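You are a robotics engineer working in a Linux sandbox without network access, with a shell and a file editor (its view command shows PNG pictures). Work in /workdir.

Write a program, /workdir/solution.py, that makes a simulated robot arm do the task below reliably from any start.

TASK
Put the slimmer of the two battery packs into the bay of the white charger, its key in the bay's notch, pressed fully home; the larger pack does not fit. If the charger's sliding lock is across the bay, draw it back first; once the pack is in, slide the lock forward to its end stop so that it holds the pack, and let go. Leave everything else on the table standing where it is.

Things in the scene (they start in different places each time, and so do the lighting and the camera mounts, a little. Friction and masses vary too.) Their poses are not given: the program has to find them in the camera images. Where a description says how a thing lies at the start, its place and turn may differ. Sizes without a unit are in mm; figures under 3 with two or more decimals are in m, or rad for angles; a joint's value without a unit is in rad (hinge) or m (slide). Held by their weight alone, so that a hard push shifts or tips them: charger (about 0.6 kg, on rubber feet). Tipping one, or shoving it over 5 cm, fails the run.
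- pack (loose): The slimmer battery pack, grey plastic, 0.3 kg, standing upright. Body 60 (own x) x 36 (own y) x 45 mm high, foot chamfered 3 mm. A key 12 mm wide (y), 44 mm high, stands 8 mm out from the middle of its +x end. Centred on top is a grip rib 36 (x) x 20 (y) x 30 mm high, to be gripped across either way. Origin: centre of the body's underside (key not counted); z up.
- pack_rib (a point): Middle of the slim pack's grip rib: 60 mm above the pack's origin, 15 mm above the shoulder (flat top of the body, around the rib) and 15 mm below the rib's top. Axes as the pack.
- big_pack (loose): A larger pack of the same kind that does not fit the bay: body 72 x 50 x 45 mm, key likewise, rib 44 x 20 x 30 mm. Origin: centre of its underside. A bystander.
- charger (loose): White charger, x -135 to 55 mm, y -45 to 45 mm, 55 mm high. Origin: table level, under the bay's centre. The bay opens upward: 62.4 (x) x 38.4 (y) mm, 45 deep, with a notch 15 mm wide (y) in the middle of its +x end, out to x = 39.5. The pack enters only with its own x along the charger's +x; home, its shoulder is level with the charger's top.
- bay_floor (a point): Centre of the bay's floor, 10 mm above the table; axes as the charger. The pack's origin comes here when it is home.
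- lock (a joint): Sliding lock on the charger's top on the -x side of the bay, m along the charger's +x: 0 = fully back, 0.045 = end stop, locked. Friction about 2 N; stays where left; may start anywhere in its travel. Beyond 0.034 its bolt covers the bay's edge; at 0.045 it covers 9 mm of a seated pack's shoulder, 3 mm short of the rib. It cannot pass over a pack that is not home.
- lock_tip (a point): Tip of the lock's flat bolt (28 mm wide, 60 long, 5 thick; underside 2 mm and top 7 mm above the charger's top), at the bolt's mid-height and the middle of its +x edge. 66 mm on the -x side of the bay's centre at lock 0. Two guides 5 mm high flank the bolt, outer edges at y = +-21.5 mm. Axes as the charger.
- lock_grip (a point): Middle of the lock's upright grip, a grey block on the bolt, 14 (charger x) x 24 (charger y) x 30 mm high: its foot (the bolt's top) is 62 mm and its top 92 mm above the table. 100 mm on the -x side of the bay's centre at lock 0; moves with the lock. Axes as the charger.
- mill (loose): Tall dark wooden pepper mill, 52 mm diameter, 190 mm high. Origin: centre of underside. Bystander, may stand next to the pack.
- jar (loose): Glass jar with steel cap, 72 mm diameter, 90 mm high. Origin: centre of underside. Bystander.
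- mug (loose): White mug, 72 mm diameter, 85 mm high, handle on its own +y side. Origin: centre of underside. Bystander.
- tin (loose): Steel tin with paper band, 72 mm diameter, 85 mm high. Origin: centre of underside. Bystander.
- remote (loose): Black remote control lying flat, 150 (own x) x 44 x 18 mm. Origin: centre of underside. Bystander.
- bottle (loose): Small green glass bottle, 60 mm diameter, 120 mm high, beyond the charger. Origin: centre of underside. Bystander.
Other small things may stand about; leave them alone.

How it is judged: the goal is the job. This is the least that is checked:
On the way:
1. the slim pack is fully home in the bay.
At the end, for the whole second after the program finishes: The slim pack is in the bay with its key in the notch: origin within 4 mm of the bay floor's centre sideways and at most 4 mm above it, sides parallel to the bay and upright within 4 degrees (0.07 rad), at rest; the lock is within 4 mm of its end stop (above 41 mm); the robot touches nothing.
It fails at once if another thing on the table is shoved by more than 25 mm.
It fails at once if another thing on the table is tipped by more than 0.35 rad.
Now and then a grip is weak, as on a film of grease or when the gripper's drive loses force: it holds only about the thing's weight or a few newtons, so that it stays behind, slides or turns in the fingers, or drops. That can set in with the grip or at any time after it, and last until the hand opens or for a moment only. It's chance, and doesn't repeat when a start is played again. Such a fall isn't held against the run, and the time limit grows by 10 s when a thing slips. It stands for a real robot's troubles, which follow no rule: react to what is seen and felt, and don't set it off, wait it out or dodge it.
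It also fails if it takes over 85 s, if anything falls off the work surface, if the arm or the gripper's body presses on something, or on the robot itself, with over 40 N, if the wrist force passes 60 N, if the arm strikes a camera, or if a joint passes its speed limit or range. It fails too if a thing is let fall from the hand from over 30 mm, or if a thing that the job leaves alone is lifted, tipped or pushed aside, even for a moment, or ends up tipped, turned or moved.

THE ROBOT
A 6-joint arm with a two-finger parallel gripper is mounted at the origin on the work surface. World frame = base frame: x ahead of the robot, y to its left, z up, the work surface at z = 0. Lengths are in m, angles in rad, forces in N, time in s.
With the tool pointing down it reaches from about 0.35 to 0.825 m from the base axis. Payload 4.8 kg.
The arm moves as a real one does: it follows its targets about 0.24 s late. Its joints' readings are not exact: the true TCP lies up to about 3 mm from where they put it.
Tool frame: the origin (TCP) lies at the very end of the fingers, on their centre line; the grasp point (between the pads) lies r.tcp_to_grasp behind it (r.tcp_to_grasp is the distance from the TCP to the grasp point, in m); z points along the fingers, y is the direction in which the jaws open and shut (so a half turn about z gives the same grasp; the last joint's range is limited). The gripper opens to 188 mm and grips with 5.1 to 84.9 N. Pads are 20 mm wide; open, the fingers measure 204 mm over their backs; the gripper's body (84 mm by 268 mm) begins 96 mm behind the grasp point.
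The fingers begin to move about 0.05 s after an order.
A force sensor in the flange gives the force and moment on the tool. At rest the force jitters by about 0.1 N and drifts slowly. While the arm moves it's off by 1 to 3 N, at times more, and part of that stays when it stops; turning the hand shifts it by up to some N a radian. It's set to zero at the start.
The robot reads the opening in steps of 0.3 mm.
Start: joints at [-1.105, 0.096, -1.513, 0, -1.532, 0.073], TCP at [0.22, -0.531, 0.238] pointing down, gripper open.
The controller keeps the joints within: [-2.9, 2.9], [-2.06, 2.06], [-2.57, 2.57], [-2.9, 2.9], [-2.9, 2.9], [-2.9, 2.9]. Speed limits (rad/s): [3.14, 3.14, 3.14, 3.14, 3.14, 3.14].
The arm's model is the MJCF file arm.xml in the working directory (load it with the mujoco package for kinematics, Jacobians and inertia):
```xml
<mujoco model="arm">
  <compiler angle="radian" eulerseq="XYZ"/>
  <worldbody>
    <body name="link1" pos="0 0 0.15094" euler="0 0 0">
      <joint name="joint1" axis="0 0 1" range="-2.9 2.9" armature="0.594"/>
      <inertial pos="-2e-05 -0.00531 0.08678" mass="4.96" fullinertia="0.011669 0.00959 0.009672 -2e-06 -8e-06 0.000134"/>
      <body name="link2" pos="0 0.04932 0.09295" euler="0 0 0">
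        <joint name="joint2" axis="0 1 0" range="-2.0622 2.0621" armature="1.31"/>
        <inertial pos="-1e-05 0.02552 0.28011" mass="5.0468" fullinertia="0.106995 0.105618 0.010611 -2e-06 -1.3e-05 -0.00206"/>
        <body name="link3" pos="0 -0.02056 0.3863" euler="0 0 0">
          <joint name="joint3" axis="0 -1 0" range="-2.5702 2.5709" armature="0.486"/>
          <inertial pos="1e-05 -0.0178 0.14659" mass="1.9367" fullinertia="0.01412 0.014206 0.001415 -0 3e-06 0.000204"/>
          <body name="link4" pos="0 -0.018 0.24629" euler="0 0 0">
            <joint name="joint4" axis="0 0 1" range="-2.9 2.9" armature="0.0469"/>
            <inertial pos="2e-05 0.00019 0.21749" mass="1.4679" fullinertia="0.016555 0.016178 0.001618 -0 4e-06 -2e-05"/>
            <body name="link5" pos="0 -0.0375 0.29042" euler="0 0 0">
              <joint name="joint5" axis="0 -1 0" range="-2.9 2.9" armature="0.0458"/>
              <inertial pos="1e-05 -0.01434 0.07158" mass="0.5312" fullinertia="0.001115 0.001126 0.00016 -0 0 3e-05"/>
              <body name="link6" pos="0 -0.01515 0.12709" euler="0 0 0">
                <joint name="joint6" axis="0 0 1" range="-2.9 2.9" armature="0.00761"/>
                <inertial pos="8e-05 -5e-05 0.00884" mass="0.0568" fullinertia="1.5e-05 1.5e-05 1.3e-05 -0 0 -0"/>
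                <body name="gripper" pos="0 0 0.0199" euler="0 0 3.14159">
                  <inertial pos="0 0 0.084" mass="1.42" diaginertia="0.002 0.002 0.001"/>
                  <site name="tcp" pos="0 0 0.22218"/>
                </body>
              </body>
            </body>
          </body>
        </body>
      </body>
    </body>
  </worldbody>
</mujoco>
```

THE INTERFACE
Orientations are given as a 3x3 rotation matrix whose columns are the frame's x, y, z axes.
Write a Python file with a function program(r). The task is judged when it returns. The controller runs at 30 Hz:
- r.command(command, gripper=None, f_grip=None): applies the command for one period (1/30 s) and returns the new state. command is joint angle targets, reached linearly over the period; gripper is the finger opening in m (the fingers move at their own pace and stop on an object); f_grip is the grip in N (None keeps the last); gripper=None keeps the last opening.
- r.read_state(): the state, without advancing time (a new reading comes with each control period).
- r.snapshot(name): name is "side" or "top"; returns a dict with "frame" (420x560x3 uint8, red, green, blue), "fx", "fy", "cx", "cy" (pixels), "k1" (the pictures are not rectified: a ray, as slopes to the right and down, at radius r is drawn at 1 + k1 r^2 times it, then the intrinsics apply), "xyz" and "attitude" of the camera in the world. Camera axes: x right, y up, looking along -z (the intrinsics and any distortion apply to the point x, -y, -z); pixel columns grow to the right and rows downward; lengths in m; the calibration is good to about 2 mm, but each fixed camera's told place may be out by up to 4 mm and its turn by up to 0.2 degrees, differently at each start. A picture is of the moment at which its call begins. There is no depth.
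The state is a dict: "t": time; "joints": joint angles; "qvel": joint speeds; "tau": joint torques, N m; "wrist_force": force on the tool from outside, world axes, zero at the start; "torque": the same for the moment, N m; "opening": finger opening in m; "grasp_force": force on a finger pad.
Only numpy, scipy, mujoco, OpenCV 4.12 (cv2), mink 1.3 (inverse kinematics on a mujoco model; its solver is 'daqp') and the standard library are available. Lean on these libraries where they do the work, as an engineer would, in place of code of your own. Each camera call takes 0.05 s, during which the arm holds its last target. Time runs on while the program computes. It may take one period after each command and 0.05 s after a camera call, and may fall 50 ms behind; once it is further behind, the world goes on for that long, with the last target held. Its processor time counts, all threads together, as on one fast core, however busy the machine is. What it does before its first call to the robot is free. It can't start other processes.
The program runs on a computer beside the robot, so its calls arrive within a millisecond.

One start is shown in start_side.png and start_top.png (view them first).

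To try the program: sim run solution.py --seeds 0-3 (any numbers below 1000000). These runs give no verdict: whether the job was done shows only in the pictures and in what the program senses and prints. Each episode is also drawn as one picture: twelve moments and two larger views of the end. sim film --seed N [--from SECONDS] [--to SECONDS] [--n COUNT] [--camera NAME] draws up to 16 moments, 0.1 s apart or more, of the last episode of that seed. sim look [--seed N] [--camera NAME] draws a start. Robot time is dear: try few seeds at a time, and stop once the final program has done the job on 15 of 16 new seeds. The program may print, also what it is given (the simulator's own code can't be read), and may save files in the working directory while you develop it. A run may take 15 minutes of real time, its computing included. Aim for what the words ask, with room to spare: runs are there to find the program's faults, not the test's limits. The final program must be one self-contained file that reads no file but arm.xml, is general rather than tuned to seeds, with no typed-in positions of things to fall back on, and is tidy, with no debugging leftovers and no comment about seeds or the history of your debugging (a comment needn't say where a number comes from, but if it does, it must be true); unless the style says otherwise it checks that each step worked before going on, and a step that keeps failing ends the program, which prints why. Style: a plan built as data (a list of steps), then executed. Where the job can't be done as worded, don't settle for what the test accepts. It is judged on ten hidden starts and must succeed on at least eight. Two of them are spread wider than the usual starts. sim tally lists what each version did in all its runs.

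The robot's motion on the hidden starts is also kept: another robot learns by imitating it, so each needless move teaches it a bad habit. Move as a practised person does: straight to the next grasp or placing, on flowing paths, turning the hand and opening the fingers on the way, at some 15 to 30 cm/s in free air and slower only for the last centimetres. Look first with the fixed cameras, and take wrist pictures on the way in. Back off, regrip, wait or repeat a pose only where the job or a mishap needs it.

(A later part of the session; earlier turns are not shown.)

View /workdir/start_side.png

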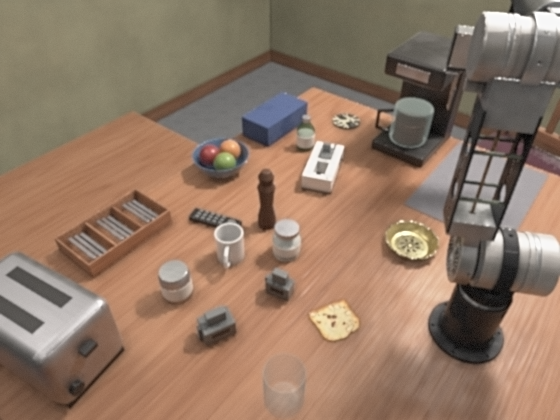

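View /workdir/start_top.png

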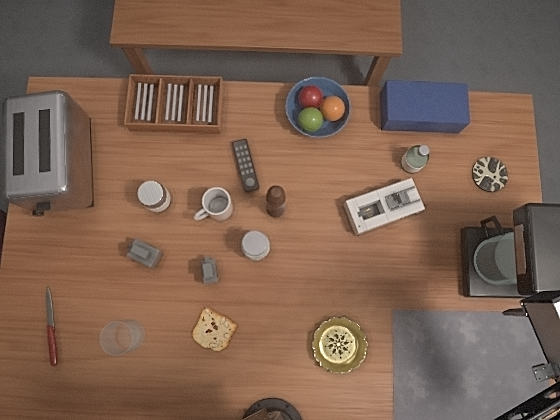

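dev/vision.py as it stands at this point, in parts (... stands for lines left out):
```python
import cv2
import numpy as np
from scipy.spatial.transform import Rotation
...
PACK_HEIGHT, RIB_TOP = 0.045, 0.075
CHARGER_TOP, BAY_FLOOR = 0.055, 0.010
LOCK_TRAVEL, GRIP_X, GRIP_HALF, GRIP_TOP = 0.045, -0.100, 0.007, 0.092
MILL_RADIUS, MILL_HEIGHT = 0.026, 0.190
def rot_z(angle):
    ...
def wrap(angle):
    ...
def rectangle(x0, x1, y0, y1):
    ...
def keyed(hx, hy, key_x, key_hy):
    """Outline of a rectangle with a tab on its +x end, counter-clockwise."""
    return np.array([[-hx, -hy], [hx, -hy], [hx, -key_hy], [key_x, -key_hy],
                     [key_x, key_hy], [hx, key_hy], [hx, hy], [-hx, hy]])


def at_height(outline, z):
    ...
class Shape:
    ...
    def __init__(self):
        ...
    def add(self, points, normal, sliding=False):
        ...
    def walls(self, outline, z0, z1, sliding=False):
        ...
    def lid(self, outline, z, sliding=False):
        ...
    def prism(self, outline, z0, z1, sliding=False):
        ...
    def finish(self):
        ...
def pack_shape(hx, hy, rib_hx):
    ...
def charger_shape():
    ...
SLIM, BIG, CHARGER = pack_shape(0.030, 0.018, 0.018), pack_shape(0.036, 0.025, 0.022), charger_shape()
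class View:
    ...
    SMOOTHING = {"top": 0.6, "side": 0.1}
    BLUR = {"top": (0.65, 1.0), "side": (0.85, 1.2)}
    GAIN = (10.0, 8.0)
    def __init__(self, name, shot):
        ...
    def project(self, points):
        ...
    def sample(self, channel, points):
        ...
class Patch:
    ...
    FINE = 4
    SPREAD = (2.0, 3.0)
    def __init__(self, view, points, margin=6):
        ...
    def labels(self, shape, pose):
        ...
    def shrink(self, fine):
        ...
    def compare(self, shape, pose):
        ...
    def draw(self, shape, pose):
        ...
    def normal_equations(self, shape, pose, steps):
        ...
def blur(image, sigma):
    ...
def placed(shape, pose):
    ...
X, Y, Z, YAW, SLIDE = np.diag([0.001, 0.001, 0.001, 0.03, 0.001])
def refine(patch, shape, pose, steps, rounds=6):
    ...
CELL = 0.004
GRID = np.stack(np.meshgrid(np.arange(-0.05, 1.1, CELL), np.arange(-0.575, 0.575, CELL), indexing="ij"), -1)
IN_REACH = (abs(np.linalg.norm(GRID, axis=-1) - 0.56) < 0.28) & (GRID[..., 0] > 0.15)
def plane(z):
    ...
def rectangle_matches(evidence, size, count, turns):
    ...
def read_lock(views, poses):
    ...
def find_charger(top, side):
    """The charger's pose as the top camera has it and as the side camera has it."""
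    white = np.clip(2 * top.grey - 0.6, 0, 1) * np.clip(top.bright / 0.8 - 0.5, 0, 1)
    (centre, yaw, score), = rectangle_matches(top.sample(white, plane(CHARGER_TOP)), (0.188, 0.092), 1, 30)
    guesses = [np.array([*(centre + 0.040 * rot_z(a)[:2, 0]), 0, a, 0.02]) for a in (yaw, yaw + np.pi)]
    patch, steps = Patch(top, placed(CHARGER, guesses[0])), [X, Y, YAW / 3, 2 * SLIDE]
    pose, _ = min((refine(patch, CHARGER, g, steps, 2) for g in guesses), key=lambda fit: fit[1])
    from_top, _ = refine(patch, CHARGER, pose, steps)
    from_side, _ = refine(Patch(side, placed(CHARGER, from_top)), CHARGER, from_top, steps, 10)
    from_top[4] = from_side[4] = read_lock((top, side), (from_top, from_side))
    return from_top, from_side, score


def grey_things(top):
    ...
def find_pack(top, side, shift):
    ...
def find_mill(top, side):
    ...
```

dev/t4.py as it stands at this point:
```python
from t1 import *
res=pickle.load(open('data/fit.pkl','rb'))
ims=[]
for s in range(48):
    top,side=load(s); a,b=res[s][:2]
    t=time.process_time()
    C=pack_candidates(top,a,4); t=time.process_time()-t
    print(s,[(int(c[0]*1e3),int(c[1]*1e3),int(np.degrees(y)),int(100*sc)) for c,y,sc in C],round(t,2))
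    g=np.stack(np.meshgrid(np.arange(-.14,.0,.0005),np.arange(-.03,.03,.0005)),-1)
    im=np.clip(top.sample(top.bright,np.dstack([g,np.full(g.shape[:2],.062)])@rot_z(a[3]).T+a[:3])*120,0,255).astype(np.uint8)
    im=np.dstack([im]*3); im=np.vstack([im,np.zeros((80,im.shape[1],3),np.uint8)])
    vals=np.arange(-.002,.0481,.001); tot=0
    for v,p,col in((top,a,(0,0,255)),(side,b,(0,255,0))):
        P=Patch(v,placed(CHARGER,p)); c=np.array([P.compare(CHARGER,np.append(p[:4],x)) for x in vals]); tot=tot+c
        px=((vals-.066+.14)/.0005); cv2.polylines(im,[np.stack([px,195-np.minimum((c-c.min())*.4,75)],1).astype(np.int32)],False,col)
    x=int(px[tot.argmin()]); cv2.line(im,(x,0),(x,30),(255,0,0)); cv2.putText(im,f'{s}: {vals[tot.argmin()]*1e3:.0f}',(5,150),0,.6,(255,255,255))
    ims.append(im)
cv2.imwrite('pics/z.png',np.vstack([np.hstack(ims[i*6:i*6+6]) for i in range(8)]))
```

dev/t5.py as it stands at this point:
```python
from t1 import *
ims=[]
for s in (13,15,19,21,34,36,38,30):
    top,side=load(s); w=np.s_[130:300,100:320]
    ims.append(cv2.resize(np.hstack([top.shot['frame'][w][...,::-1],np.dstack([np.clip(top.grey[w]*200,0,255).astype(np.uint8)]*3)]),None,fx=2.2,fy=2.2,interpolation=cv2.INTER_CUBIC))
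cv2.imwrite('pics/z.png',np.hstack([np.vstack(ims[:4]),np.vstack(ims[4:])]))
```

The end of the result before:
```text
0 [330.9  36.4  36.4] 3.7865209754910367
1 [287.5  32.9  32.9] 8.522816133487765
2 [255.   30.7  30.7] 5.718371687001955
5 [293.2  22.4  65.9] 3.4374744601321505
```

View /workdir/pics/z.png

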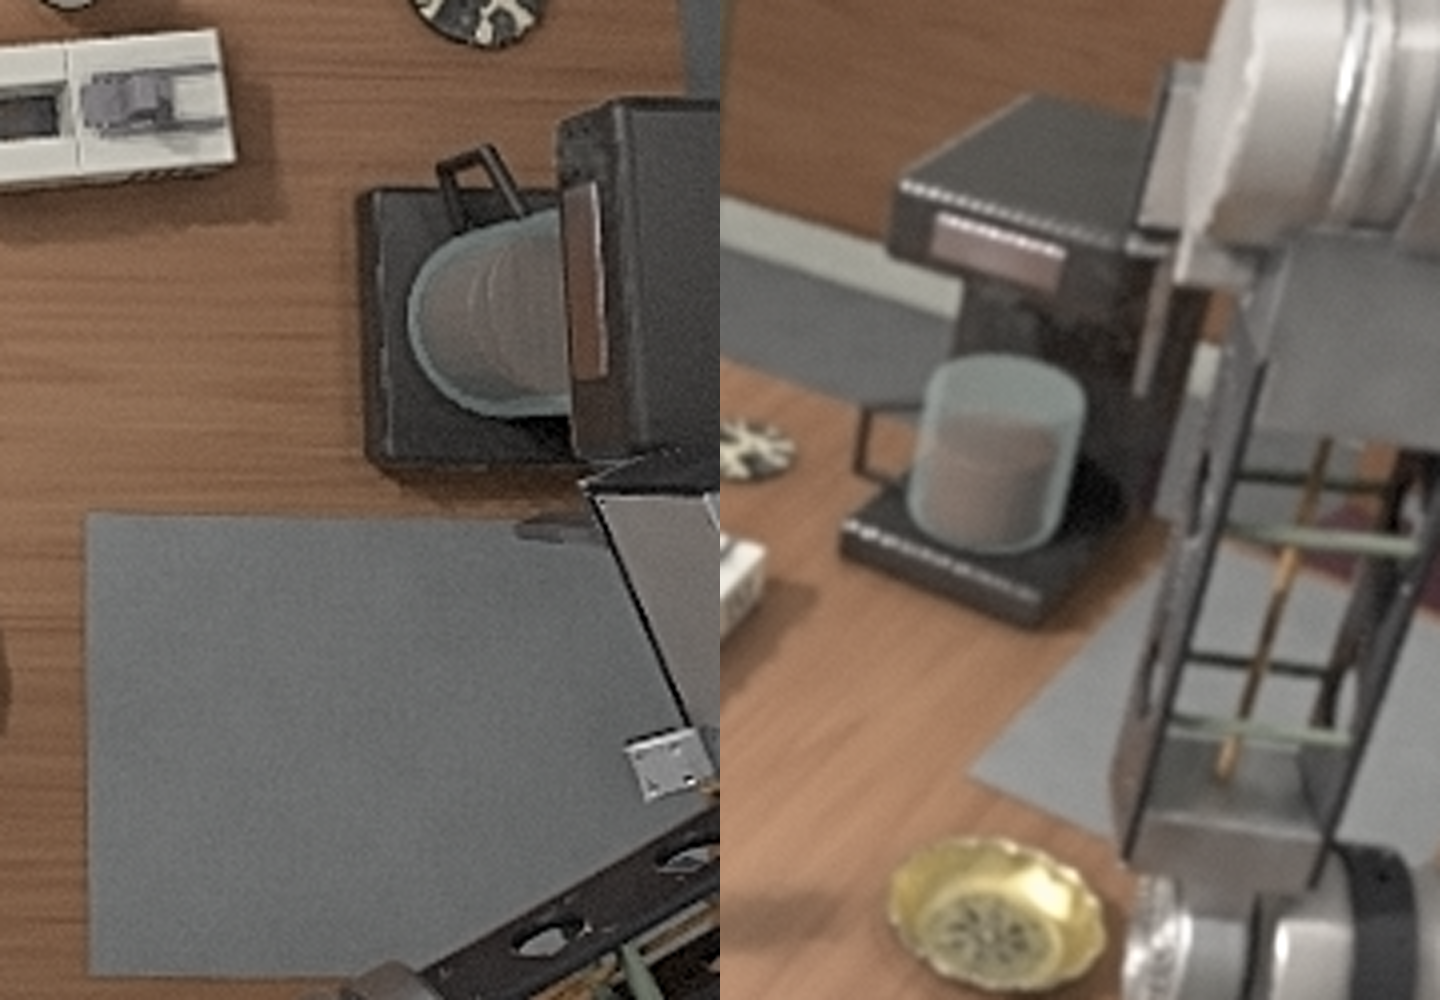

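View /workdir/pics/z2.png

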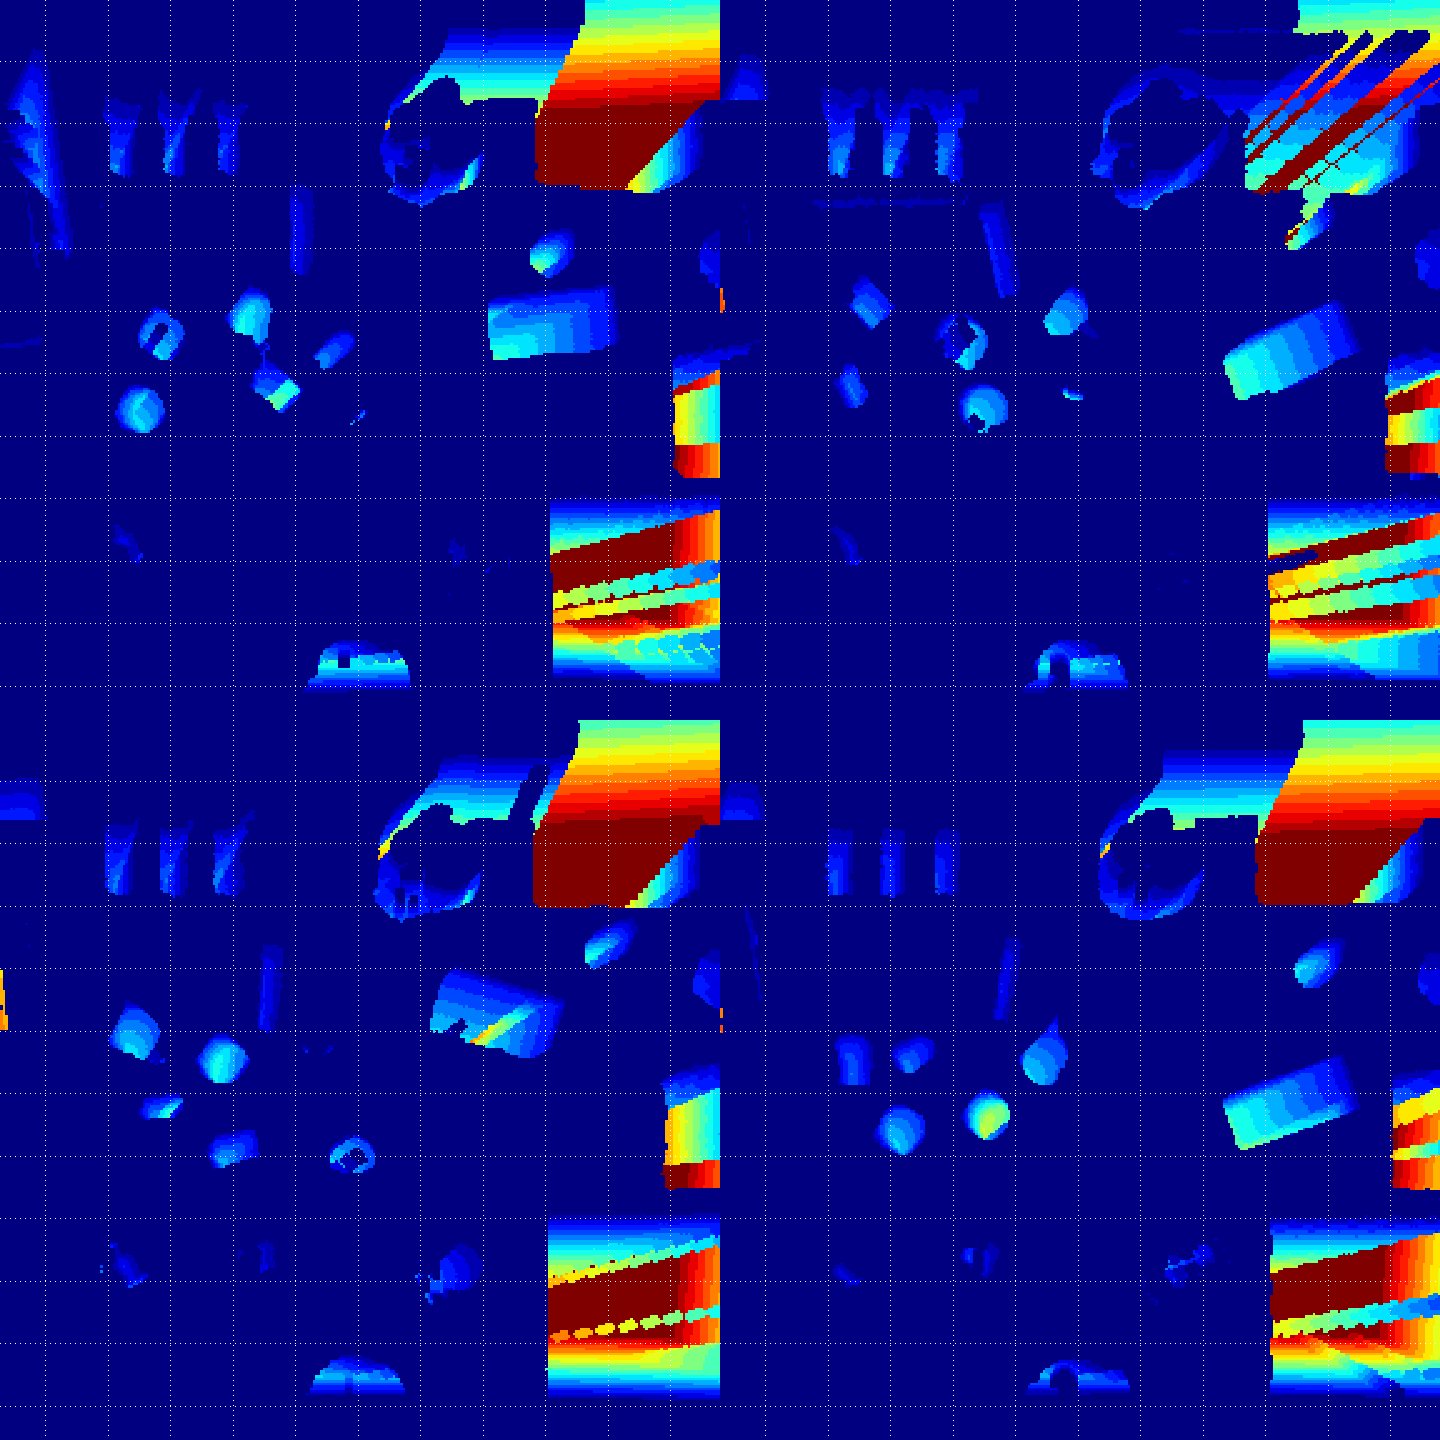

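```bash
cd /workdir; cat > solution.py <<'E'
"""Put the slim battery pack into the charger's bay and slide the lock over it.

Things are located by fitting drawings of their known shapes to the two fixed cameras' pictures.
The cameras' mounting errors exceed the bay's clearance, so the held pack is lined up with the bay
within one picture of the side camera, and the rest of the way is felt.

A pose is [x, y, z, yaw, pitch, roll, lock]; the last entry matters only for the charger.
The hand points straight down when its pitch and roll are zero. Units: m, rad, N, s.
"""
from collections import Counter, deque, namedtuple
from itertools import product

import cv2
import mink
import mujoco
import numpy as np
from scipy.interpolate import BSpline
from scipy.ndimage import distance_transform_edt, uniform_filter1d
from scipy.spatial.transform import Rotation

cv2.setNumThreads(1)

PACK_HEIGHT, RIB_TOP = 0.045, 0.075
CHARGER_TOP, BAY_FLOOR = 0.055, 0.010
LOCK_TRAVEL, LOCK_GRIP_X, LOCK_GRIP_HALF = 0.045, -0.100, 0.007
MILL_RADIUS, MILL_HEIGHT = 0.026, 0.190
PAD_HALF_WIDTH, FINGER_THICKNESS, FINGER_LENGTH = 0.010, 0.008, 0.1075
PERIOD = 1 / 30


class Mishap(Exception):
    """A step did not work."""


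class PackLost(Mishap):
    """The pack is no longer between the fingers."""


# ---------------------------------------------------------------- poses

X, Y, Z, YAW, PITCH, ROLL, LOCK = np.eye(7)
MM = 0.001


def make_pose(xy, z=0.0, yaw=0.0, pitch=0.0):
    return np.array([*xy, z, yaw, pitch, 0, 0])


def rotation(pose):
    return Rotation.from_euler("ZYX", pose[..., 3:6]).as_matrix()


def pose_from(position, matrix, near_yaw):
    angles = Rotation.from_matrix(matrix).as_euler("ZYX")
    angles[0] = near_yaw + (angles[0] - near_yaw + np.pi) % (2 * np.pi) - np.pi
    return np.array([*position, *angles, 0])


def compose(outer, inner):
    turn = rotation(outer)
    return pose_from(outer[:3] + turn @ inner[:3], turn @ rotation(inner), outer[3] + inner[3])


def inverse(pose):
    turn = rotation(pose).T
    return pose_from(-turn @ pose[:3], turn, -pose[3])


def to_world(points, pose):
    return points @ rotation(pose).T + pose[:3]


# ---------------------------------------------------------------- shapes

def rectangle(x0, x1, y0, y1):
    return np.array([[x0, y0], [x1, y0], [x1, y1], [x0, y1]])


def keyed(hx, hy, key_x, key_hy):
    """Outline of a rectangle with a tab on its +x end, counter-clockwise."""
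    return np.array([[-hx, -hy], [hx, -hy], [hx, -key_hy], [key_x, -key_hy],
                     [key_x, key_hy], [hx, key_hy], [hx, hy], [-hx, hy]])


def at_heights(outline, *heights):
    return np.array([[*corner, z] for z in heights for corner in outline])


Face = namedtuple("Face", "corners normal")


def walls(outline, z0, z1):
    return [Face([[*a, z0], [*b, z0], [*b, z1], [*a, z1]], [b[1] - a[1], a[0] - b[0], 0])
            for a, b in zip(outline, np.roll(outline, -1, 0))]


def lid(outline, z):
    return [Face(at_heights(outline, z), [0, 0, 1])]


def prism(outline, z0, z1):
    return [walls(outline, z0, z1), lid(outline, z1)]


class Shape:
    """Flat faces of unknown colours, in layers that are drawn one over the other."""

    def __init__(self, fixed, sliding=()):
        layers = [*fixed, *sliding]
        faces = [face for layer in layers for face in layer]
        sizes = [len(face.corners) for face in faces]
        self.layers = np.repeat(np.arange(len(layers)), [len(layer) for layer in layers])
        self.points = np.vstack([face.corners for face in faces])
        self.spans = [slice(end - size, end) for size, end in zip(sizes, np.cumsum(sizes))]
        self.centres = np.array([np.mean(face.corners, 0) for face in faces])
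        self.normals = np.array([face.normal for face in faces], float)
        self.slide = np.outer(np.repeat(self.layers >= len(fixed), sizes), [1, 0, 0])

    def placed(self, pose):
        return to_world(self.points + pose[6] * self.slide, pose)


def pack_shape(hx, hy, rib_hx):
    label = rectangle(-0.57 * hx, 0.57 * hx, 0.025, 0.037)
    labels = [Face(np.insert(label, 1, side * hy, 1), [0, side, 0]) for side in (-1, 1)]
    return Shape([*prism(keyed(hx, hy, hx + 0.008, 0.006), 0.001, PACK_HEIGHT), labels,
                  *prism(rectangle(-rib_hx, rib_hx, -0.010, 0.010), PACK_HEIGHT, RIB_TOP)])


def charger_shape():
    body, bay = rectangle(-0.135, 0.055, -0.045, 0.045), keyed(0.0312, 0.0192, 0.0395, 0.0075)
    grip = rectangle(LOCK_GRIP_X - LOCK_GRIP_HALF, LOCK_GRIP_X + LOCK_GRIP_HALF, -0.012, 0.012)
    return Shape([lid(bay, BAY_FLOOR), walls(bay[::-1], BAY_FLOOR, CHARGER_TOP),
                  walls(body, 0, BAY_FLOOR), walls(body, BAY_FLOOR, CHARGER_TOP),
                  lid(np.vstack([body, body[:1], bay, bay[:1]]), CHARGER_TOP),
                  *prism(rectangle(-0.131, -0.046, -0.0215, -0.015), CHARGER_TOP, 0.060),
                  *prism(rectangle(-0.131, -0.046, 0.015, 0.0215), CHARGER_TOP, 0.060)],
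                 sliding=[*prism(rectangle(-0.126, -0.066, -0.014, 0.014), 0.057, 0.062), *prism(grip, 0.062, 0.092)])


SLIM, BIG, CHARGER = pack_shape(0.030, 0.018, 0.018), pack_shape(0.036, 0.025, 0.022), charger_shape()


# ---------------------------------------------------------------- fitting shapes to pictures

def blur(image, sigma):
    return cv2.GaussianBlur(image, (0, 0), sigma).reshape(image.shape)


class View:
    """A calibrated picture, as brightness (1 on the table) and greyness (0 on wood, 1 on grey or white)."""
    SMOOTHING = {"top": 0.6, "side": 0.1}
    SOFTNESS = {"top": (0.65, 1.0), "side": (0.85, 1.2)}  # of edges in the two channels, pixels
    MIDDLE = np.s_[140:330:4, 100:420:4]

    def __init__(self, robot, name):
        self.shot, self.softness = robot.snapshot(name), self.SOFTNESS[name]
        self.eye, self.attitude = np.array(self.shot["xyz"]), np.array(self.shot["attitude"])
        red, green, blue = cv2.split(cv2.GaussianBlur(np.float32(self.shot["frame"]), (3, 3), self.SMOOTHING[name]))
        bright = (red + green + blue) / 3 + 1
        warm, reddish = (red - blue) / bright, (red - green) / bright
        wood_bright, wood_warm, wood_reddish = (np.median(c[self.MIDDLE]) for c in (bright, warm, reddish))
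        self.bright, self.grey = bright / wood_bright, 1 - warm / wood_warm
        self.redder = reddish - warm * wood_reddish / wood_warm
        self.image = np.stack([10 * self.bright, 8 * self.grey])

    def project(self, points):
        shot, local = self.shot, (points - self.eye) @ self.attitude
        slope = local[..., :2] / local[..., 2:] * [-1, 1]
        slope = slope * (1 + shot["k1"] * (slope ** 2).sum(-1, keepdims=True))
        return slope * [shot["fx"], shot["fy"]] + [shot["cx"], shot["cy"]]

    def plan(self, channel, z):
        """The channel laid out on GRID, taking all of it to lie at height z."""
        points = np.dstack([GRID, np.full(GRID.shape[:2], z)])
        return cv2.remap(np.float32(channel), np.float32(self.project(points)), None, cv2.INTER_LINEAR)


class Patch:
    """The part of a view around some points, to be compared with drawings of a shape.

    hidden: convex bodies, as world points, whose pixels are ignored.
    backdrop: an earlier view that shows what lies behind the shape.
    """
    FINE = 4
    BACKGROUND_SPREAD = (2.0, 3.0)

    def __init__(self, view, points, margin=6, hidden=(), backdrop=None):
        self.view, pixels = view, view.project(points)
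        self.corner = np.clip(np.floor(pixels.min(0)).astype(int) - margin, 0, np.array(view.grey.shape[::-1]) - 8)
        end = np.maximum(np.ceil(pixels.max(0)).astype(int) + margin, self.corner + 8)
        window = np.s_[:, self.corner[1]:end[1], self.corner[0]:end[0]]
        self.image = view.image[window]
        self.backdrop = backdrop.image[window] if backdrop else np.zeros_like(self.image)
        self.size = self.image.shape[1:]
        self.visible = np.ones(self.size, np.float32)
        for body in hidden:
            cv2.fillConvexPoly(self.visible, cv2.convexHull(np.int32(np.round(view.project(body) - self.corner))), 0)

    def face_numbers(self, shape, pose):
        """A finely resolved drawing of which face shows where; 0 is background."""
        pixels = self.view.project(shape.placed(pose))
        fine = np.int32(np.round(((pixels - self.corner + 0.5) * self.FINE - 0.5) * 16))
        to_eye = (self.view.eye - pose[:3]) @ rotation(pose) - shape.centres
        facing = (to_eye * shape.normals).sum(1) > 0
        order = np.lexsort((-np.linalg.norm(to_eye, axis=1), shape.layers))
        canvas = np.zeros((self.size[0] * self.FINE, self.size[1] * self.FINE), np.uint8)
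        for i in order[facing[order]]:
            cv2.fillPoly(canvas, [fine[shape.spans[i]]], int(i) + 1, shift=4)
        return canvas

    def shrink(self, fine):
        return cv2.resize(fine, self.size[::-1], interpolation=cv2.INTER_AREA)

    def compare(self, shape, pose):
        """Colour the faces and the background to suit the picture, and return the remaining mismatch."""
        numbers = self.face_numbers(shape, pose)
        seen = np.union1d(np.flatnonzero(np.bincount(numbers.ravel())), [0, 1])
        sharp = np.dstack([self.shrink(np.uint8(numbers == i) * 255) for i in seen]) / np.float32(255)
        self.palette = np.zeros((256, 3), np.float32)
        self.palette[0, 2] = 1
        self.channels, mismatch, visible = [], 0, self.visible.ravel()
        for c, (image, backdrop, spread) in enumerate(zip(self.image, self.backdrop, self.BACKGROUND_SPREAD)):
            cover = blur(sharp, self.view.softness[c])
            outside, cover = cover[..., 0], cover[..., 1:].reshape(image.size, -1)
            free = self.visible * (outside > 0.9)
            behind = backdrop + blur((image - backdrop) * free, spread) / (blur(free, spread) + 1e-6)
            target, inside = (image - outside * behind).ravel(), cover.sum(1) * visible
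            mean, trust = inside @ target / (inside @ inside + 1e-6), 1
            for _ in range(2):
                weighted = cover.T * (trust * visible)
                solver = np.linalg.inv(weighted @ cover + 0.1 * np.eye(len(weighted), dtype=np.float32))
                colours = solver @ (weighted @ target + 0.1 * mean)
                residual = target - cover @ colours
                trust = 1 / (1 + residual ** 2 / 4)
            self.palette[1:, c], self.palette[seen[1:], c] = mean, colours
            self.channels.append((behind, cover, solver @ weighted, trust * visible, residual))
            mismatch -= np.log(trust) @ visible
        return mismatch

    def draw(self, shape, pose):
        drawn = self.shrink(self.palette.take(self.face_numbers(shape, pose), 0))
        return np.array([blur(drawn[..., c] + drawn[..., 2] * self.channels[c][0], softness).ravel()
                         for c, softness in enumerate(self.view.softness)])

    def fit(self, shape, pose, steps, rounds=6):
        """Gauss-Newton fit of the pose along the given small steps. Returns (mismatch, pose)."""
        steps = np.array(steps)
        best = self.compare(shape, pose), pose
        for _ in range(rounds):
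            slopes = np.stack([self.draw(shape, pose + d) - self.draw(shape, pose - d) for d in steps], -1) / 2
            hessian, gradient = 0.1 * np.eye(len(steps)), 0
            for slope, (_, cover, recolour, weight, residual) in zip(slopes, self.channels):
                slope = slope - cover @ (recolour @ slope)
                hessian, gradient = hessian + (slope.T * weight) @ slope, gradient + (slope.T * weight) @ residual
            move = np.clip(1.6 * np.linalg.solve(hessian, gradient), -2.5, 2.5)
            pose = pose + move @ steps
            best = lowest([best, (self.compare(shape, pose), pose)])
            if np.abs(move).max() < 0.1:
                break
        return best


def lowest(entries):
    return min(entries, key=lambda entry: entry[0])


# ---------------------------------------------------------------- finding the things

CELL = 0.004
GRID = np.stack(np.meshgrid(np.arange(0, 1, CELL), np.arange(-0.7, 0.7, CELL), indexing="ij"), -1)
IN_REACH = (abs(np.linalg.norm(GRID, axis=-1) - 0.56) < 0.28) & (GRID[..., 0] > 0.15)
ON_TABLE = [MM * X, MM * Y, 0.03 * YAW]
CHARGER_STEPS = [MM * X, MM * Y, 0.01 * YAW, 2 * MM * LOCK]


def rectangle_matches(evidence, size, count, turns):
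    """The best (score, centre, yaw up to a half turn) of a rectangle that stands free in a plan."""
    rows, columns = (np.array(size) / CELL / 2).astype(int)
    angles, scores, extent = np.arange(turns) * np.pi / turns, [], evidence.shape[::-1]
    side = int(np.hypot(*extent))
    for angle in angles:
        spin = cv2.getRotationMatrix2D((extent[0] / 2, extent[1] / 2), -np.degrees(angle), 1)
        spin[:, 2] += (side - np.array(extent)) / 2
        plan = cv2.warpAffine(evidence, spin, (side, side))
        ends, flanks = cv2.blur(plan, (2 * columns + 1, 3)), cv2.blur(plan, (3, 2 * rows + 1))
        around = [np.roll(ends, k * (rows + 3), 0) for k in (-1, 1)]
        around += [np.roll(flanks, k * (columns + 2), 1) for k in (-1, 1)]
        score = cv2.blur(plan, (2 * columns + 1, 2 * rows + 1)) - 0.4 * np.max(around, 0) - np.mean(around, 0)
        scores.append(cv2.warpAffine(score, spin, extent, flags=cv2.WARP_INVERSE_MAP | cv2.INTER_LINEAR))
    score, turn = np.max(scores, 0) * IN_REACH, np.argmax(scores, 0)
    for _ in range(count):
        cell = np.unravel_index(score.argmax(), score.shape)
        yield score[cell], GRID[cell], angles[turn[cell]]
        score[np.linalg.norm(GRID - GRID[cell], axis=-1) < 0.045] = -1


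def grey_things(top):
    """1 where the picture is greyer than the table around, with or without glare on it."""
    table = np.clip(blur(cv2.morphologyEx(blur(top.grey, 2), cv2.MORPH_OPEN, np.ones((41, 41))), 6), 0, 0.6)
    return np.clip(1.8 * (top.grey - table) / (1 - table) - 0.35, 0, 1)


def read_lock(sightings):
    """The lock's position, from pairs of a patch and the charger's pose in that patch's view."""
    def mismatch(lock):
        return sum(patch.compare(CHARGER, np.append(pose[:6], lock)) for patch, pose in sightings)
    rough = min(np.arange(0.003, LOCK_TRAVEL, 0.008), key=mismatch)
    return np.clip(min(rough + np.arange(-4, 7, 2) * MM, key=mismatch), 0, LOCK_TRAVEL)


def find_charger(top, side):
    """The charger's pose as the top camera has it and as the side camera has it."""
    white = np.clip(2 * top.grey - 0.6, 0, 1) * np.clip(top.bright / 0.8 - 0.5, 0, 1)
    (score, centre, yaw), = rectangle_matches(top.plan(white, CHARGER_TOP), (0.188, 0.092), 1, 20)
    if score < 0.2:
        raise Mishap("the charger is not to be seen")
    guesses = [compose(make_pose(centre, yaw=a), 0.040 * X) + 0.02 * LOCK for a in (yaw, yaw - np.pi)]
    above = Patch(top, CHARGER.placed(guesses[0]), 8)
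    _, from_top = lowest(above.fit(CHARGER, guess, CHARGER_STEPS, 2) for guess in guesses)
    _, from_top = above.fit(CHARGER, from_top, CHARGER_STEPS, 8)
    aslant = Patch(side, CHARGER.placed(from_top))
    _, from_side = aslant.fit(CHARGER, from_top, CHARGER_STEPS, 10)
    from_top[6] = from_side[6] = read_lock([(above, from_top), (aslant, from_side)])
    return from_top, from_side


def find_pack(top, side, shift):
    """The standing slim pack's pose. shift: where the side camera puts things, less where the top one does."""
    found = []
    for score, centre, yaw in rectangle_matches(top.plan(grey_things(top), PACK_HEIGHT), (0.060, 0.036), 3, 12):
        guess = make_pose(centre, yaw=yaw)
        above, aslant = Patch(top, BIG.placed(guess), 4), Patch(side, BIG.placed(guess + shift), 4)
        fits = []
        for turn in (0, np.pi):
            top_mismatch, from_top = above.fit(SLIM, guess + turn * YAW, ON_TABLE, 8)
            side_mismatch, from_side = aslant.fit(SLIM, from_top + shift, ON_TABLE[:2], 4)
            fits.append((top_mismatch + side_mismatch, from_top, from_side))
        mismatch, from_top, from_side = lowest(fits)
        as_big = above.fit(BIG, from_top, ON_TABLE, 2)[0] + aslant.compare(BIG, from_side)
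        found.append((score + min(as_big - mismatch, 500) / 1000, from_top))
        if found[-1][0] > 1.1:
            break
    score, pose = max(found, key=lambda entry: entry[0])
    if score < 0.88:
        raise Mishap("the slim pack is not to be seen standing on the table")
    return pose


def find_mill(top, side):
    """Where an upright line is reddish brown and darker than its surroundings in both views."""
    score = IN_REACH
    for view in (top, side):
        around = cv2.morphologyEx(blur(view.bright, 1.5), cv2.MORPH_CLOSE, np.ones((31, 31)))
        dark = np.clip((1 - view.bright / np.minimum(around, 1.2)) / 0.35, 0, 1)
        evidence = blur(dark * (abs(view.grey) < 0.7) * np.clip(0.3 + blur(view.redder, 1.5) / 0.04, 0.45, 1), 4)
        score = score * np.min(np.reshape([view.plan(evidence, z) for z in np.linspace(0.02, 0.175, 6)],
                                          (2, 3, *score.shape)).mean(1), 0)
    return GRID[np.unravel_index(score.argmax(), score.shape)]


# ---------------------------------------------------------------- keeping clear of things

class Obstacles:
    """What stands on the table, as plan distance maps with a height and a wanted margin each."""
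    CLUTTER_HEIGHT, APPLIANCE_HEIGHT, NEAREST_APPLIANCE = 0.095, 0.32, 0.32

    def __init__(self, top, mill, pack):
        clutter = (top.plan(grey_things(top), 0.07) > 0.5) & (np.linalg.norm(GRID - pack[:2], axis=-1) > 0.052)
        neutral = (abs(top.grey - 0.8) < 0.55) | (top.bright < 0.4)
        bulky = np.uint8(top.plan(cv2.morphologyEx(np.uint8(neutral), cv2.MORPH_CLOSE, np.ones((5, 5))), 0.04) > 0.5)
        bulky = cv2.morphologyEx(bulky, cv2.MORPH_OPEN, np.ones((31, 31))) > 0
        bulky &= (GRID[..., 0] > self.NEAREST_APPLIANCE) & (GRID[..., 0] < 0.85)
        self.kinds = [(distance_transform_edt(~clutter) * CELL, self.CLUTTER_HEIGHT, 0.020),
                      (distance_transform_edt(~bulky) * CELL, self.APPLIANCE_HEIGHT, 0.030),
                      (np.linalg.norm(GRID - mill, axis=-1) - MILL_RADIUS, MILL_HEIGHT, 0.030)]

    def intrusion(self, poses, outline):
        """For each pose of the hand, how far its outline points come inside the margins."""
        points = np.einsum("nij,kj->nki", rotation(poses), outline) + poses[:, None, :3]
        cells = np.clip(np.round((points[..., :2] - GRID[0, 0]) / CELL).astype(int), 0, np.array(GRID.shape[:2]) - 1)
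        gaps = [np.maximum(distance[cells[..., 0], cells[..., 1]], points[..., 2] - height).min(1) - margin
                for distance, height, margin in self.kinds]
        return np.maximum(-np.array(gaps), 0).sum(0)


def hand_outline(opening, held=None):
    """Points on the fingers, on the underside of the gripper's body and on the held pack's foot."""
    reach = opening / 2 + FINGER_THICKNESS
    points = [at_heights(rectangle(-PAD_HALF_WIDTH, PAD_HALF_WIDTH, -reach, reach), 0, 0.05),
              at_heights(list(product((-0.042, 0, 0.042), np.linspace(-0.134, 0.134, 9))), FINGER_LENGTH),
              [[-0.060, 0, 0.12]]]
    if held is not None:
        points.append(to_world(at_heights(list(product((-0.030, 0, 0.038), (-0.018, 0.018))), 0), held))
    return np.vstack(points)


def plan_path(start, goal, obstacles, outline, rise):
    """The shortest clear arc that leaves upward by at least `rise` and comes down on the goal."""
    chord = goal - start
    span = np.linalg.norm(chord[:2])
    sideways = (chord[0] * Y - chord[1] * X) / max(span, 1e-6)
    knots = np.r_[0, 0, 0, np.linspace(0, 1, 7), 1, 1, 1]
    weights = BSpline.design_matrix(np.linspace(0, 1, 61), knots, 3).toarray()
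    lowest_top = goal[2] + 0.04
    options = []
    for extra, bulge, corner in product((0, 0.02, 0.04, 0.06, 0.09, 0.13, 0.19), (0, -0.15, 0.15, -0.3, 0.3), (0.25, 0.08)):
        leave, arrive = start + rise * Z, goal + (lowest_top + extra - goal[2]) * Z
        if rise:
            leave[2] = max(leave[2], arrive[2])
        across = [leave + share * (arrive - leave) + bend * bulge * min(span, 0.5) * sideways
                  for share, bend in ((corner, 0.7), (0.5, 1), (1 - corner, 0.7))]
        path = weights @ np.array([start, (start + leave) / 2, leave, *across, arrive, (arrive + goal) / 2, goal])
        lengths = np.linalg.norm(np.diff(path[::2, :3], axis=0), axis=1)
        options.append((lengths.sum(), path, lengths))
    best = np.inf, None
    for length, path, lengths in sorted(options, key=lambda option: option[0]):
        if length > best[0]:
            break
        intrusion = obstacles.intrusion(path[1::2], outline)
        best = lowest([best, (length + 300 * intrusion @ np.maximum(lengths, 0.005), path)])
    return best[1]


def timed(path, speed=0.28, acceleration=0.8):
    """The path resampled at the control rate, easing in and out and slowing for bends and wrist turns."""
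    moves = np.diff(path[:, :6], axis=0) * [1, 1, 1, 0.15, 0.25, 0.25]
    lengths = np.linalg.norm(moves, axis=1) + 1e-9
    bends = np.linalg.norm(np.diff(moves / lengths[:, None], axis=0), axis=1) / lengths[1:]
    limit = np.r_[0, np.minimum(speed, np.sqrt(acceleration / (bends + 1e-9))), 0]
    along = np.r_[0, np.cumsum(lengths)]
    speeds = np.sqrt(np.min(limit ** 2 + 2 * acceleration * abs(along - along[:, None]), axis=1))
    times = np.r_[0, np.cumsum(2 * lengths / (speeds[1:] + speeds[:-1]))]
    ticks = np.arange(-3 * PERIOD, times[-1] + 4 * PERIOD, PERIOD)
    return uniform_filter1d(np.column_stack([np.interp(ticks, times, c) for c in path.T]), 7, axis=0, mode="nearest")


# ---------------------------------------------------------------- the arm

class Arm:
    """Follows hand poses, making up for the drives' lag and for their friction."""
    DOWN = np.diag([1.0, -1.0, -1.0])
    LEAD, DELAY, TRIM_RATE, TRIM_LIMIT = 0.10, 0.133, 0.10, 0.010

    def __init__(self, robot):
        self.model = mink.Configuration(mujoco.MjModel.from_xml_path("arm.xml"))
        self.task = mink.FrameTask("tcp", "site", position_cost=1.0, orientation_cost=0.3)
        self.robot, self.state = robot, robot.read_state()
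        self.opening, self.grip, self.trim = self.state["opening"], 40.0, np.zeros(6)
        self.history = deque([(self.state["t"], self.state["joints"])], maxlen=12)
        self.forces = deque([self.state["wrist_force"]], maxlen=8)
        self.target = self.measured()

    def measured(self):
        joints = self.state["joints"]
        self.model.update(joints)
        tcp = self.model.get_transform_frame_to_world("tcp", "site")
        return pose_from(tcp.translation(), tcp.rotation().as_matrix() @ self.DOWN, joints[0] - joints[5])

    def force(self, ticks=3):
        return np.mean(list(self.forces)[-ticks:], 0)

    def step(self, pose, trim=True):
        """Aim at the pose for one period. Without trim the arm keeps its natural give."""
        now, (then, previous) = self.robot.read_state()["t"], self.history[-1]
        self.model.update(previous)
        turn = mink.SO3.from_matrix(rotation(pose) @ self.DOWN)
        self.task.set_target(mink.SE3.from_rotation_and_translation(turn, pose[:3]))
        for _ in range(2):
            self.model.integrate_inplace(mink.solve_ik(self.model, [self.task], 1.0, "daqp", 1e-8), 1.0)
        joints, self.target = self.model.q, pose
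        self.history.append((now + PERIOD, joints))
        lead = self.LEAD * (joints - previous) / (now + PERIOD - then)
        self.state = self.robot.command(joints + lead + self.trim, self.opening, self.grip)
        self.forces.append(self.state["wrist_force"])
        if trim:
            times, aims = zip(*self.history)
            expected = [np.interp(self.state["t"] - self.DELAY, times, aim) for aim in np.transpose(aims)]
            error = np.clip(expected - self.state["joints"], -0.006, 0.006)
            self.trim = np.clip(self.trim + self.TRIM_RATE * error, -self.TRIM_LIMIT, self.TRIM_LIMIT)

    def follow(self, path, watch=None, speed=0.28):
        poses, begun, tick = timed(path, speed), self.robot.read_state()["t"], 0
        while tick < len(poses) - 1:
            tick = min(tick + 3, round((self.robot.read_state()["t"] - begun) / PERIOD) + 1, len(poses) - 1)
            self.step(poses[tick])
            if watch:
                watch()

    def line(self, goal, watch=None, speed=0.15):
        self.follow(np.linspace(self.target, goal, 21), watch, speed)

    def hold(self, until, longest, trim=True):
        """Stay until the condition is met; tells whether it was."""
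        for _ in range(round(longest / PERIOD)):
            if until():
                return True
            self.step(self.target, trim)
        return until()

    def settle(self, tolerance, longest=0.6):
        self.hold(lambda: np.linalg.norm((self.measured() - self.target)[:3]) < tolerance, longest)

    def brake(self):
        velocity = (self.target - self.measured()) * PERIOD / self.DELAY
        for share in np.linspace(0.85, 0, 7):
            self.step(self.target + share * velocity)


def wrist_angle(pose):
    return np.arctan2(pose[1], pose[0]) - pose[3]


# ---------------------------------------------------------------- the job

class Job:
    """What is known about the scene, and the steps that change it."""
    GRASP_HEIGHT, PUSH_HEIGHT, HOVER = 0.050, 0.073, 0.018
    LOCK_IN_THE_WAY, LOCK_DRAWN = 0.028, 0.007
    WRIST_RANGE = 2.7

    def __init__(self, robot):
        self.robot, self.arm = robot, Arm(robot)
        self.held = None
        self.in_the_open = True

    # ----- looking

    def survey(self):
        top, self.backdrop = View(self.robot, "top"), View(self.robot, "side")
        from_top, self.charger_seen = find_charger(top, self.backdrop)
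        self.shift = (self.charger_seen - from_top) * (X + Y)
        self.charger = from_top + 0.35 * self.shift
        self.pack = find_pack(top, self.backdrop, self.shift) + 0.35 * self.shift
        self.mill = find_mill(top, self.backdrop) + 0.0
        self.obstacles = Obstacles(top, self.mill, self.pack)

    def mill_body(self):
        return at_heights(self.mill + rectangle(-1, 1, -1, 1) * MILL_RADIUS, 0, MILL_HEIGHT)

    def look_at_charger(self, view, hidden=()):
        patch = Patch(view, CHARGER.placed(self.charger_seen), hidden=[self.mill_body(), *hidden])
        _, seen = patch.fit(CHARGER, self.charger_seen, CHARGER_STEPS, 3)
        self.charger = self.charger + (seen - self.charger_seen)
        self.charger_seen = seen

    def lock_in_the_way(self):
        return self.charger[6] > self.LOCK_IN_THE_WAY

    # ----- moving

    def travel(self, goal, opening, watch=None):
        """Move the hand in one arc to the goal, setting the fingers once they are clear."""
        arm, start = self.arm, self.arm.target
        outline = hand_outline(max(opening, 0.03), self.held)
        path = plan_path(start, goal, self.obstacles, outline, 0 if self.in_the_open else 0.04)
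        clear_at, self.in_the_open = 0 if self.in_the_open else start[2] + 0.03, False

        def on_the_way():
            if arm.measured()[2] > clear_at:
                arm.opening = opening
            if watch:
                watch()
        arm.follow(path, on_the_way)

    def check_hold(self):
        if self.arm.state["opening"] < self.rib_width - 0.006:
            raise PackLost("the pack slipped out of the fingers")

    # ----- the lock

    def pushing_pose(self, lock, direction):
        """Shut fingers against the lock's grip, on the side from which they push it along `direction`."""
        options = []
        for quarter, pitch in product(range(-6, 7), (0, -0.25, 0.25)):
            half = FINGER_THICKNESS if quarter % 2 else PAD_HALF_WIDTH
            x = LOCK_GRIP_X + lock - direction * (LOCK_GRIP_HALF + half)
            pose = compose(self.charger, make_pose((x, 0), self.PUSH_HEIGHT, quarter * np.pi / 2, pitch))
            if abs(wrist_angle(pose)) < self.WRIST_RANGE:
                ends = np.array([pose, pose + self.along_charger(direction * 0.035)])
                cost = abs(pose[3] - self.arm.target[3]) + 6 * abs(pitch)
                options.append((cost + 300 * self.obstacles.intrusion(ends, hand_outline(0)).max(), pose))
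        return lowest(options)[1]

    def along_charger(self, distance):
        return distance * (np.cos(self.charger[3]) * X + np.sin(self.charger[3]) * Y)

    def push_lock(self, direction, stroke, overrun):
        """Push the lock by `stroke`, and up to `overrun` more. Returns how far it went and if a stop was felt."""
        arm, forward = self.arm, self.along_charger(direction)
        touching = self.pushing_pose(self.charger[6], direction)
        self.travel(touching - 0.010 * forward, 0.0)
        arm.settle(0.003, 0.2)
        resting, speed, stopped = arm.force(4), 0, False
        while not stopped and (left := stroke - (arm.target - touching) @ forward) > -overrun:
            speed = min(speed + 0.5 * PERIOD, np.clip(3.5 * (left + overrun - 0.008), 0.015, 0.08))
            arm.step(arm.target + speed * PERIOD * forward)
            stopped = (resting - arm.force(2)) @ forward[:3] > 6.0
        gone = (arm.measured() - touching) @ forward
        arm.line(arm.target - 0.005 * forward)
        return gone, stopped

    def draw_lock_back(self):
        gone, stopped = self.push_lock(-1, self.charger[6] - self.LOCK_DRAWN, 0)
        print("drawn", gone, stopped)
        self.charger[6] = self.charger_seen[6] = self.charger[6] - gone

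    def slide_lock_forward(self):
        stroke = LOCK_TRAVEL - self.charger[6]
        gone, stopped = self.push_lock(1, stroke, 0.008)
        print("locked", gone - stroke, stopped)
        self.charger[6] = self.charger_seen[6] = min(self.charger[6] + gone, LOCK_TRAVEL)

    # ----- the pack

    def choose_grasp(self):
        """The hand pose on the rib that keeps clear at the pack and at the bay, with the least turning."""
        options = []
        for quarter, pitch, lap in product(range(-6, 7), (0, -0.17, 0.17, -0.35, 0.35), (-1, 0, 1)):
            width = 0.036 if quarter % 2 else 0.020
            on_pack = make_pose((0, 0), self.GRASP_HEIGHT + PAD_HALF_WIDTH * abs(pitch), quarter * np.pi / 2, pitch)
            on_pack = compose(on_pack, -self.robot.tcp_to_grasp * np.tan(pitch) * X)
            bay_yaw = self.charger[3] + 2 * np.pi * lap
            ends = [self.pack + on_pack[3] * YAW, make_pose(self.charger[:2], yaw=bay_yaw + on_pack[3])]
            if max(abs(wrist_angle(end)) for end in ends) < self.WRIST_RANGE:
                grasp = compose(self.pack, on_pack)
                home = compose(make_pose(self.charger[:2], BAY_FLOOR, bay_yaw), on_pack)
                cost = 0.3 * abs(grasp[3] - self.arm.target[3]) + 0.6 * abs(home[3] - grasp[3])
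                cost += 1.5 * (quarter % 2) + 6 * abs(pitch)
                cost += 300 * self.obstacles.intrusion(np.array([grasp, home]), hand_outline(width + 0.026)).sum()
                options.append((cost, grasp, width, bay_yaw))
        return lowest(options)[1:]

    def grasp_pack(self):
        arm = self.arm
        grasp, self.rib_width, self.bay_yaw = self.choose_grasp()
        self.travel(grasp, self.rib_width + 0.026)
        arm.settle(0.002)
        arm.opening = 0.0
        arm.hold(lambda: arm.state["grasp_force"] > 0.7 * arm.grip or arm.state["opening"] < 0.005, 0.8)
        if abs(arm.state["opening"] - self.rib_width) > 0.004:
            raise PackLost(f"the fingers shut to {arm.state['opening'] / MM:.0f} mm, which is not the rib")
        self.held = compose(inverse(arm.measured()), self.pack)
        self.held = compose(inverse(grasp + (arm.measured() - grasp) * Z), self.pack)

    def over_bay(self, height):
        """The hand pose that has the held pack's foot over the bay at this height above the table."""
        return compose(make_pose(self.charger[:2], height, self.bay_yaw), inverse(self.held))

    def carry_pack(self):
        self.travel(self.over_bay(CHARGER_TOP + self.HOVER), 0.0, self.check_hold)
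        self.arm.settle(0.002, 0.2)

    def line_up(self):
        hand, view = self.arm.measured(), View(self.robot, "side")
        offset = (self.charger_seen - self.charger) * (X + Y)
        expected = pose = compose(hand, self.held) + offset
        fingers = at_heights(rectangle(-0.020, 0.020, -0.020, 0.020), 0.050, 0.12)
        for rounds in (4, 3):
            patch = Patch(view, SLIM.placed(pose), 7, [to_world(fingers, pose), self.mill_body()], self.backdrop)
            mismatch, pose = patch.fit(SLIM, pose, ON_TABLE[:2], rounds)
        print("lined up", compose(inverse(expected), pose)[:2] / MM, mismatch)
        self.held = compose(inverse(hand), pose - offset)

    def insert_pack(self):
        arm, home = self.arm, self.over_bay(BAY_FLOOR)
        arm.line(self.over_bay(CHARGER_TOP + 0.005), self.check_hold, 0.06)
        resting, speed, stuck = arm.force(6), 0, 0
        while stuck < 8:
            self.check_hold()
            force, above = arm.force(2) - resting, arm.target[2] - home[2]
            wanted = 0.05 if 0.010 < above < 0.040 else 0.018
            speed = min(speed + 0.3 * PERIOD, wanted, 0.002 * (14 - force[2]))
            give = 0.0006 * (force[:2] - np.clip(force[:2], -1.5, 1.5))
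            arm.step(arm.target + PERIOD * make_pose(give, -speed), trim=above > 0.045 and force[2] < 3)
            stuck = stuck + 1 if force[2] > 10 else 0
            if above < -0.015:
                break
        print("inserted", compose(inverse(home), arm.measured())[:3] / MM, force)
        if arm.measured()[2] - home[2] > 0.004:
            raise Mishap("the pack did not go home")

    def release_pack(self):
        arm = self.arm
        arm.opening, self.held = self.rib_width + 0.014, None
        arm.hold(lambda: arm.state["opening"] > self.rib_width + 0.006, 0.6)

    def withdraw(self):
        self.arm.line(self.arm.target + 0.07 * Z, speed=0.2)


Step = namedtuple("Step", "name action when", defaults=[None])
PLAN = [
    Step("survey the table", Job.survey),
    Step("draw the lock back", Job.draw_lock_back, when=Job.lock_in_the_way),
    Step("grasp the pack", Job.grasp_pack),
    Step("carry the pack", Job.carry_pack),
    Step("line the pack up", Job.line_up),
    Step("insert the pack", Job.insert_pack),
    Step("release the pack", Job.release_pack),
    Step("slide the lock forward", Job.slide_lock_forward),
    Step("withdraw", Job.withdraw),
]


def program(r):
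    job = Job(r)
    for step in PLAN:
        if step.when is None or step.when(job):
            print(f"{r.read_state()['t']:5.1f} s: {step.name}")
            try:
                step.action(job)
            except Mishap as mishap:
                print("failed:", mishap)
                return
E
cat > dev/rec.py <<'E'

import pickle as _pk, time as _tm
class _Rec:
    def __init__(s,r): s.r=r; s.log=[]; s.shots=[]; s.tcp_to_grasp=r.tcp_to_grasp; s.prints=[]
    def read_state(s): return s.r.read_state()
    def command(s,q,gripper=None,f_grip=None):
        st=s.r.command(q,gripper,f_grip); s.log.append((np.array(q),gripper,st,s.job.arm.target.copy())); return st
    def snapshot(s,n):
        st=s.r.read_state(); d=s.r.snapshot(n); j=getattr(s,'job',None)
        s.shots.append((n,st,d,{k:np.copy(v) for k,v in vars(j).items() if isinstance(v,(np.ndarray,float))})); return d
_program=program; _init=Job.__init__
def _i(self,robot): _init(self,robot); robot.job=self
Job.__init__=_i
def program(r):
    np.set_printoptions(precision=2,suppress=True)
    rec=_Rec(r)
    try: _program(rec)
    finally:
        print('end',round(r.read_state()['t'],1))
        end=[r.snapshot('side'),r.snapshot('top')]
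        f='/workdir/data/run_%d.pkl'%_tm.time_ns(); _pk.dump((rec.log,rec.shots,end),open(f,'wb')); print(f)
E
cat > dev/go.sh <<'E'
#!/bin/bash
# usage: go.sh seeds [patch file]
cd /workdir; cat solution.py dev/rec.py $2 > dev/run.py; sim run dev/run.py --seeds $1 > log.txt
python - <<'P'
import re,os
t=open('log.txt').read()
for s,f in re.findall(r'seed (\d+):.*?(/workdir/data/run_\d+.pkl)',t,re.S): os.rename(f,f'data/r{s}.pkl')
print(re.sub(r'.*/workdir/data/run_.*\n','',t))
P
E
chmod +x dev/go.sh
cat > dev/off.py <<'E'
import sys,pickle,time; sys.path.insert(0,'/workdir')
from solution import *
np.set_printoptions(precision=1,suppress=True,linewidth=200)
class Fake:
    tcp_to_grasp=.0115
    def __init__(s,seed=None,shot=None):
        s.d=pickle.load(open(f'data/s{seed}.pkl','rb')) if shot is None else None; s.shot=shot
        s.q=np.array([-1.105,.101,-1.513,.005,-1.528,.075]); s.t=0; s.o=.188; s.log=[]
    def snapshot(s,n): return s.shot or s.d[n][0]
    def read_state(s): return dict(t=s.t,joints=s.q,opening=s.o,wrist_force=np.zeros(3),grasp_force=40)
    def command(s,q,g,f): s.t+=1/30; s.q=s.q+.25*(q-s.q); s.log.append(s.q); return s.read_state()
E
cat > dev/t8.py <<'E'
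from off import *
from multiprocessing import Pool
old=pickle.load(open('data/fit.pkl','rb'))
def one(s):
    r=Fake(s); j=Job(r); t=time.process_time(); j.survey(); t1=time.process_time()
    paths=[];info=[]
    def go(goal,o,held=None):
        t=time.process_time(); out=hand_outline(o,held); p=plan_path(j.arm.target,goal,j.obstacles,out,.04 if paths else 0); t=time.process_time()-t
        paths.append(p); j.arm.target=goal
        pts=np.einsum("nij,kj->nki", rotation(p), out)+p[:,None,:3]
        gap=np.maximum(np.linalg.norm(pts[...,:2]-j.mill,axis=-1)-.026,pts[...,2]-.19).min()
        info.append(f'[top {p[:,2].max()*1e3:.0f} mill {gap*1e3:.0f} T{len(timed(p))/30:.1f} c{t*1e3:.0f}]')
    if j.lock_in_the_way(): go(j.pushing_pose(j.charger[6],-1),.03)
    t2=time.process_time(); g,w,j.bay_yaw=j.choose_grasp(); t2=time.process_time()-t2
    go(g,w+.026); j.held=compose(inverse(g),j.pack); go(j.over_bay(.073),.03,j.held); j.arm.target=j.over_bay(.01); lp=j.pushing_pose(.01,1); go(lp,.03)
    im=np.dstack([(k[0]<=0)*200 for k in j.obstacles.kinds]).astype(np.uint8)+30
    im=np.ascontiguousarray(im)
    px=lambda p:np.int32((p[...,:2]-GRID[0,0])/CELL)[...,::-1].copy()
    for p in paths:
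        cv2.polylines(im,[px(p)],0,(255,255,255)); cv2.polylines(im,[px(to_world(at_heights(rectangle(-.042,.042,-.134,.134),.1075),p[-1]))],1,(0,255,255))
    im=np.ascontiguousarray(im[::-1,::-1]); cv2.putText(im,str(s),(5,20),0,.6,(255,255,255))
    d=np.linalg.norm(j.pack[:2]-old[s][2][:2])*1e3, np.degrees((j.pack[3]-old[s][2][3]+3)%(2*np.pi)-3),np.linalg.norm(j.mill-old[s][4])*1e3,np.linalg.norm(j.charger_seen[:2]-old[s][1][:2])*1e3
    return f'{s} {t1-t:.2f} {t2:.2f} {np.array(d)} w{w} pitch {g[4]:.2f} {lp[4]:.2f} q6 {np.array([wrist_angle(p[-1]) for p in paths])} '+' '.join(info),im
with Pool(4) as P: R=P.map(one,range(48))
for t,_ in R: print(t)
cv2.imwrite('pics/z.png',np.vstack([np.hstack([r[1] for r in R[i*6:i*6+6]]) for i in range(8)]))
E
OMP_NUM_THREADS=1 python dev/t8.py
```

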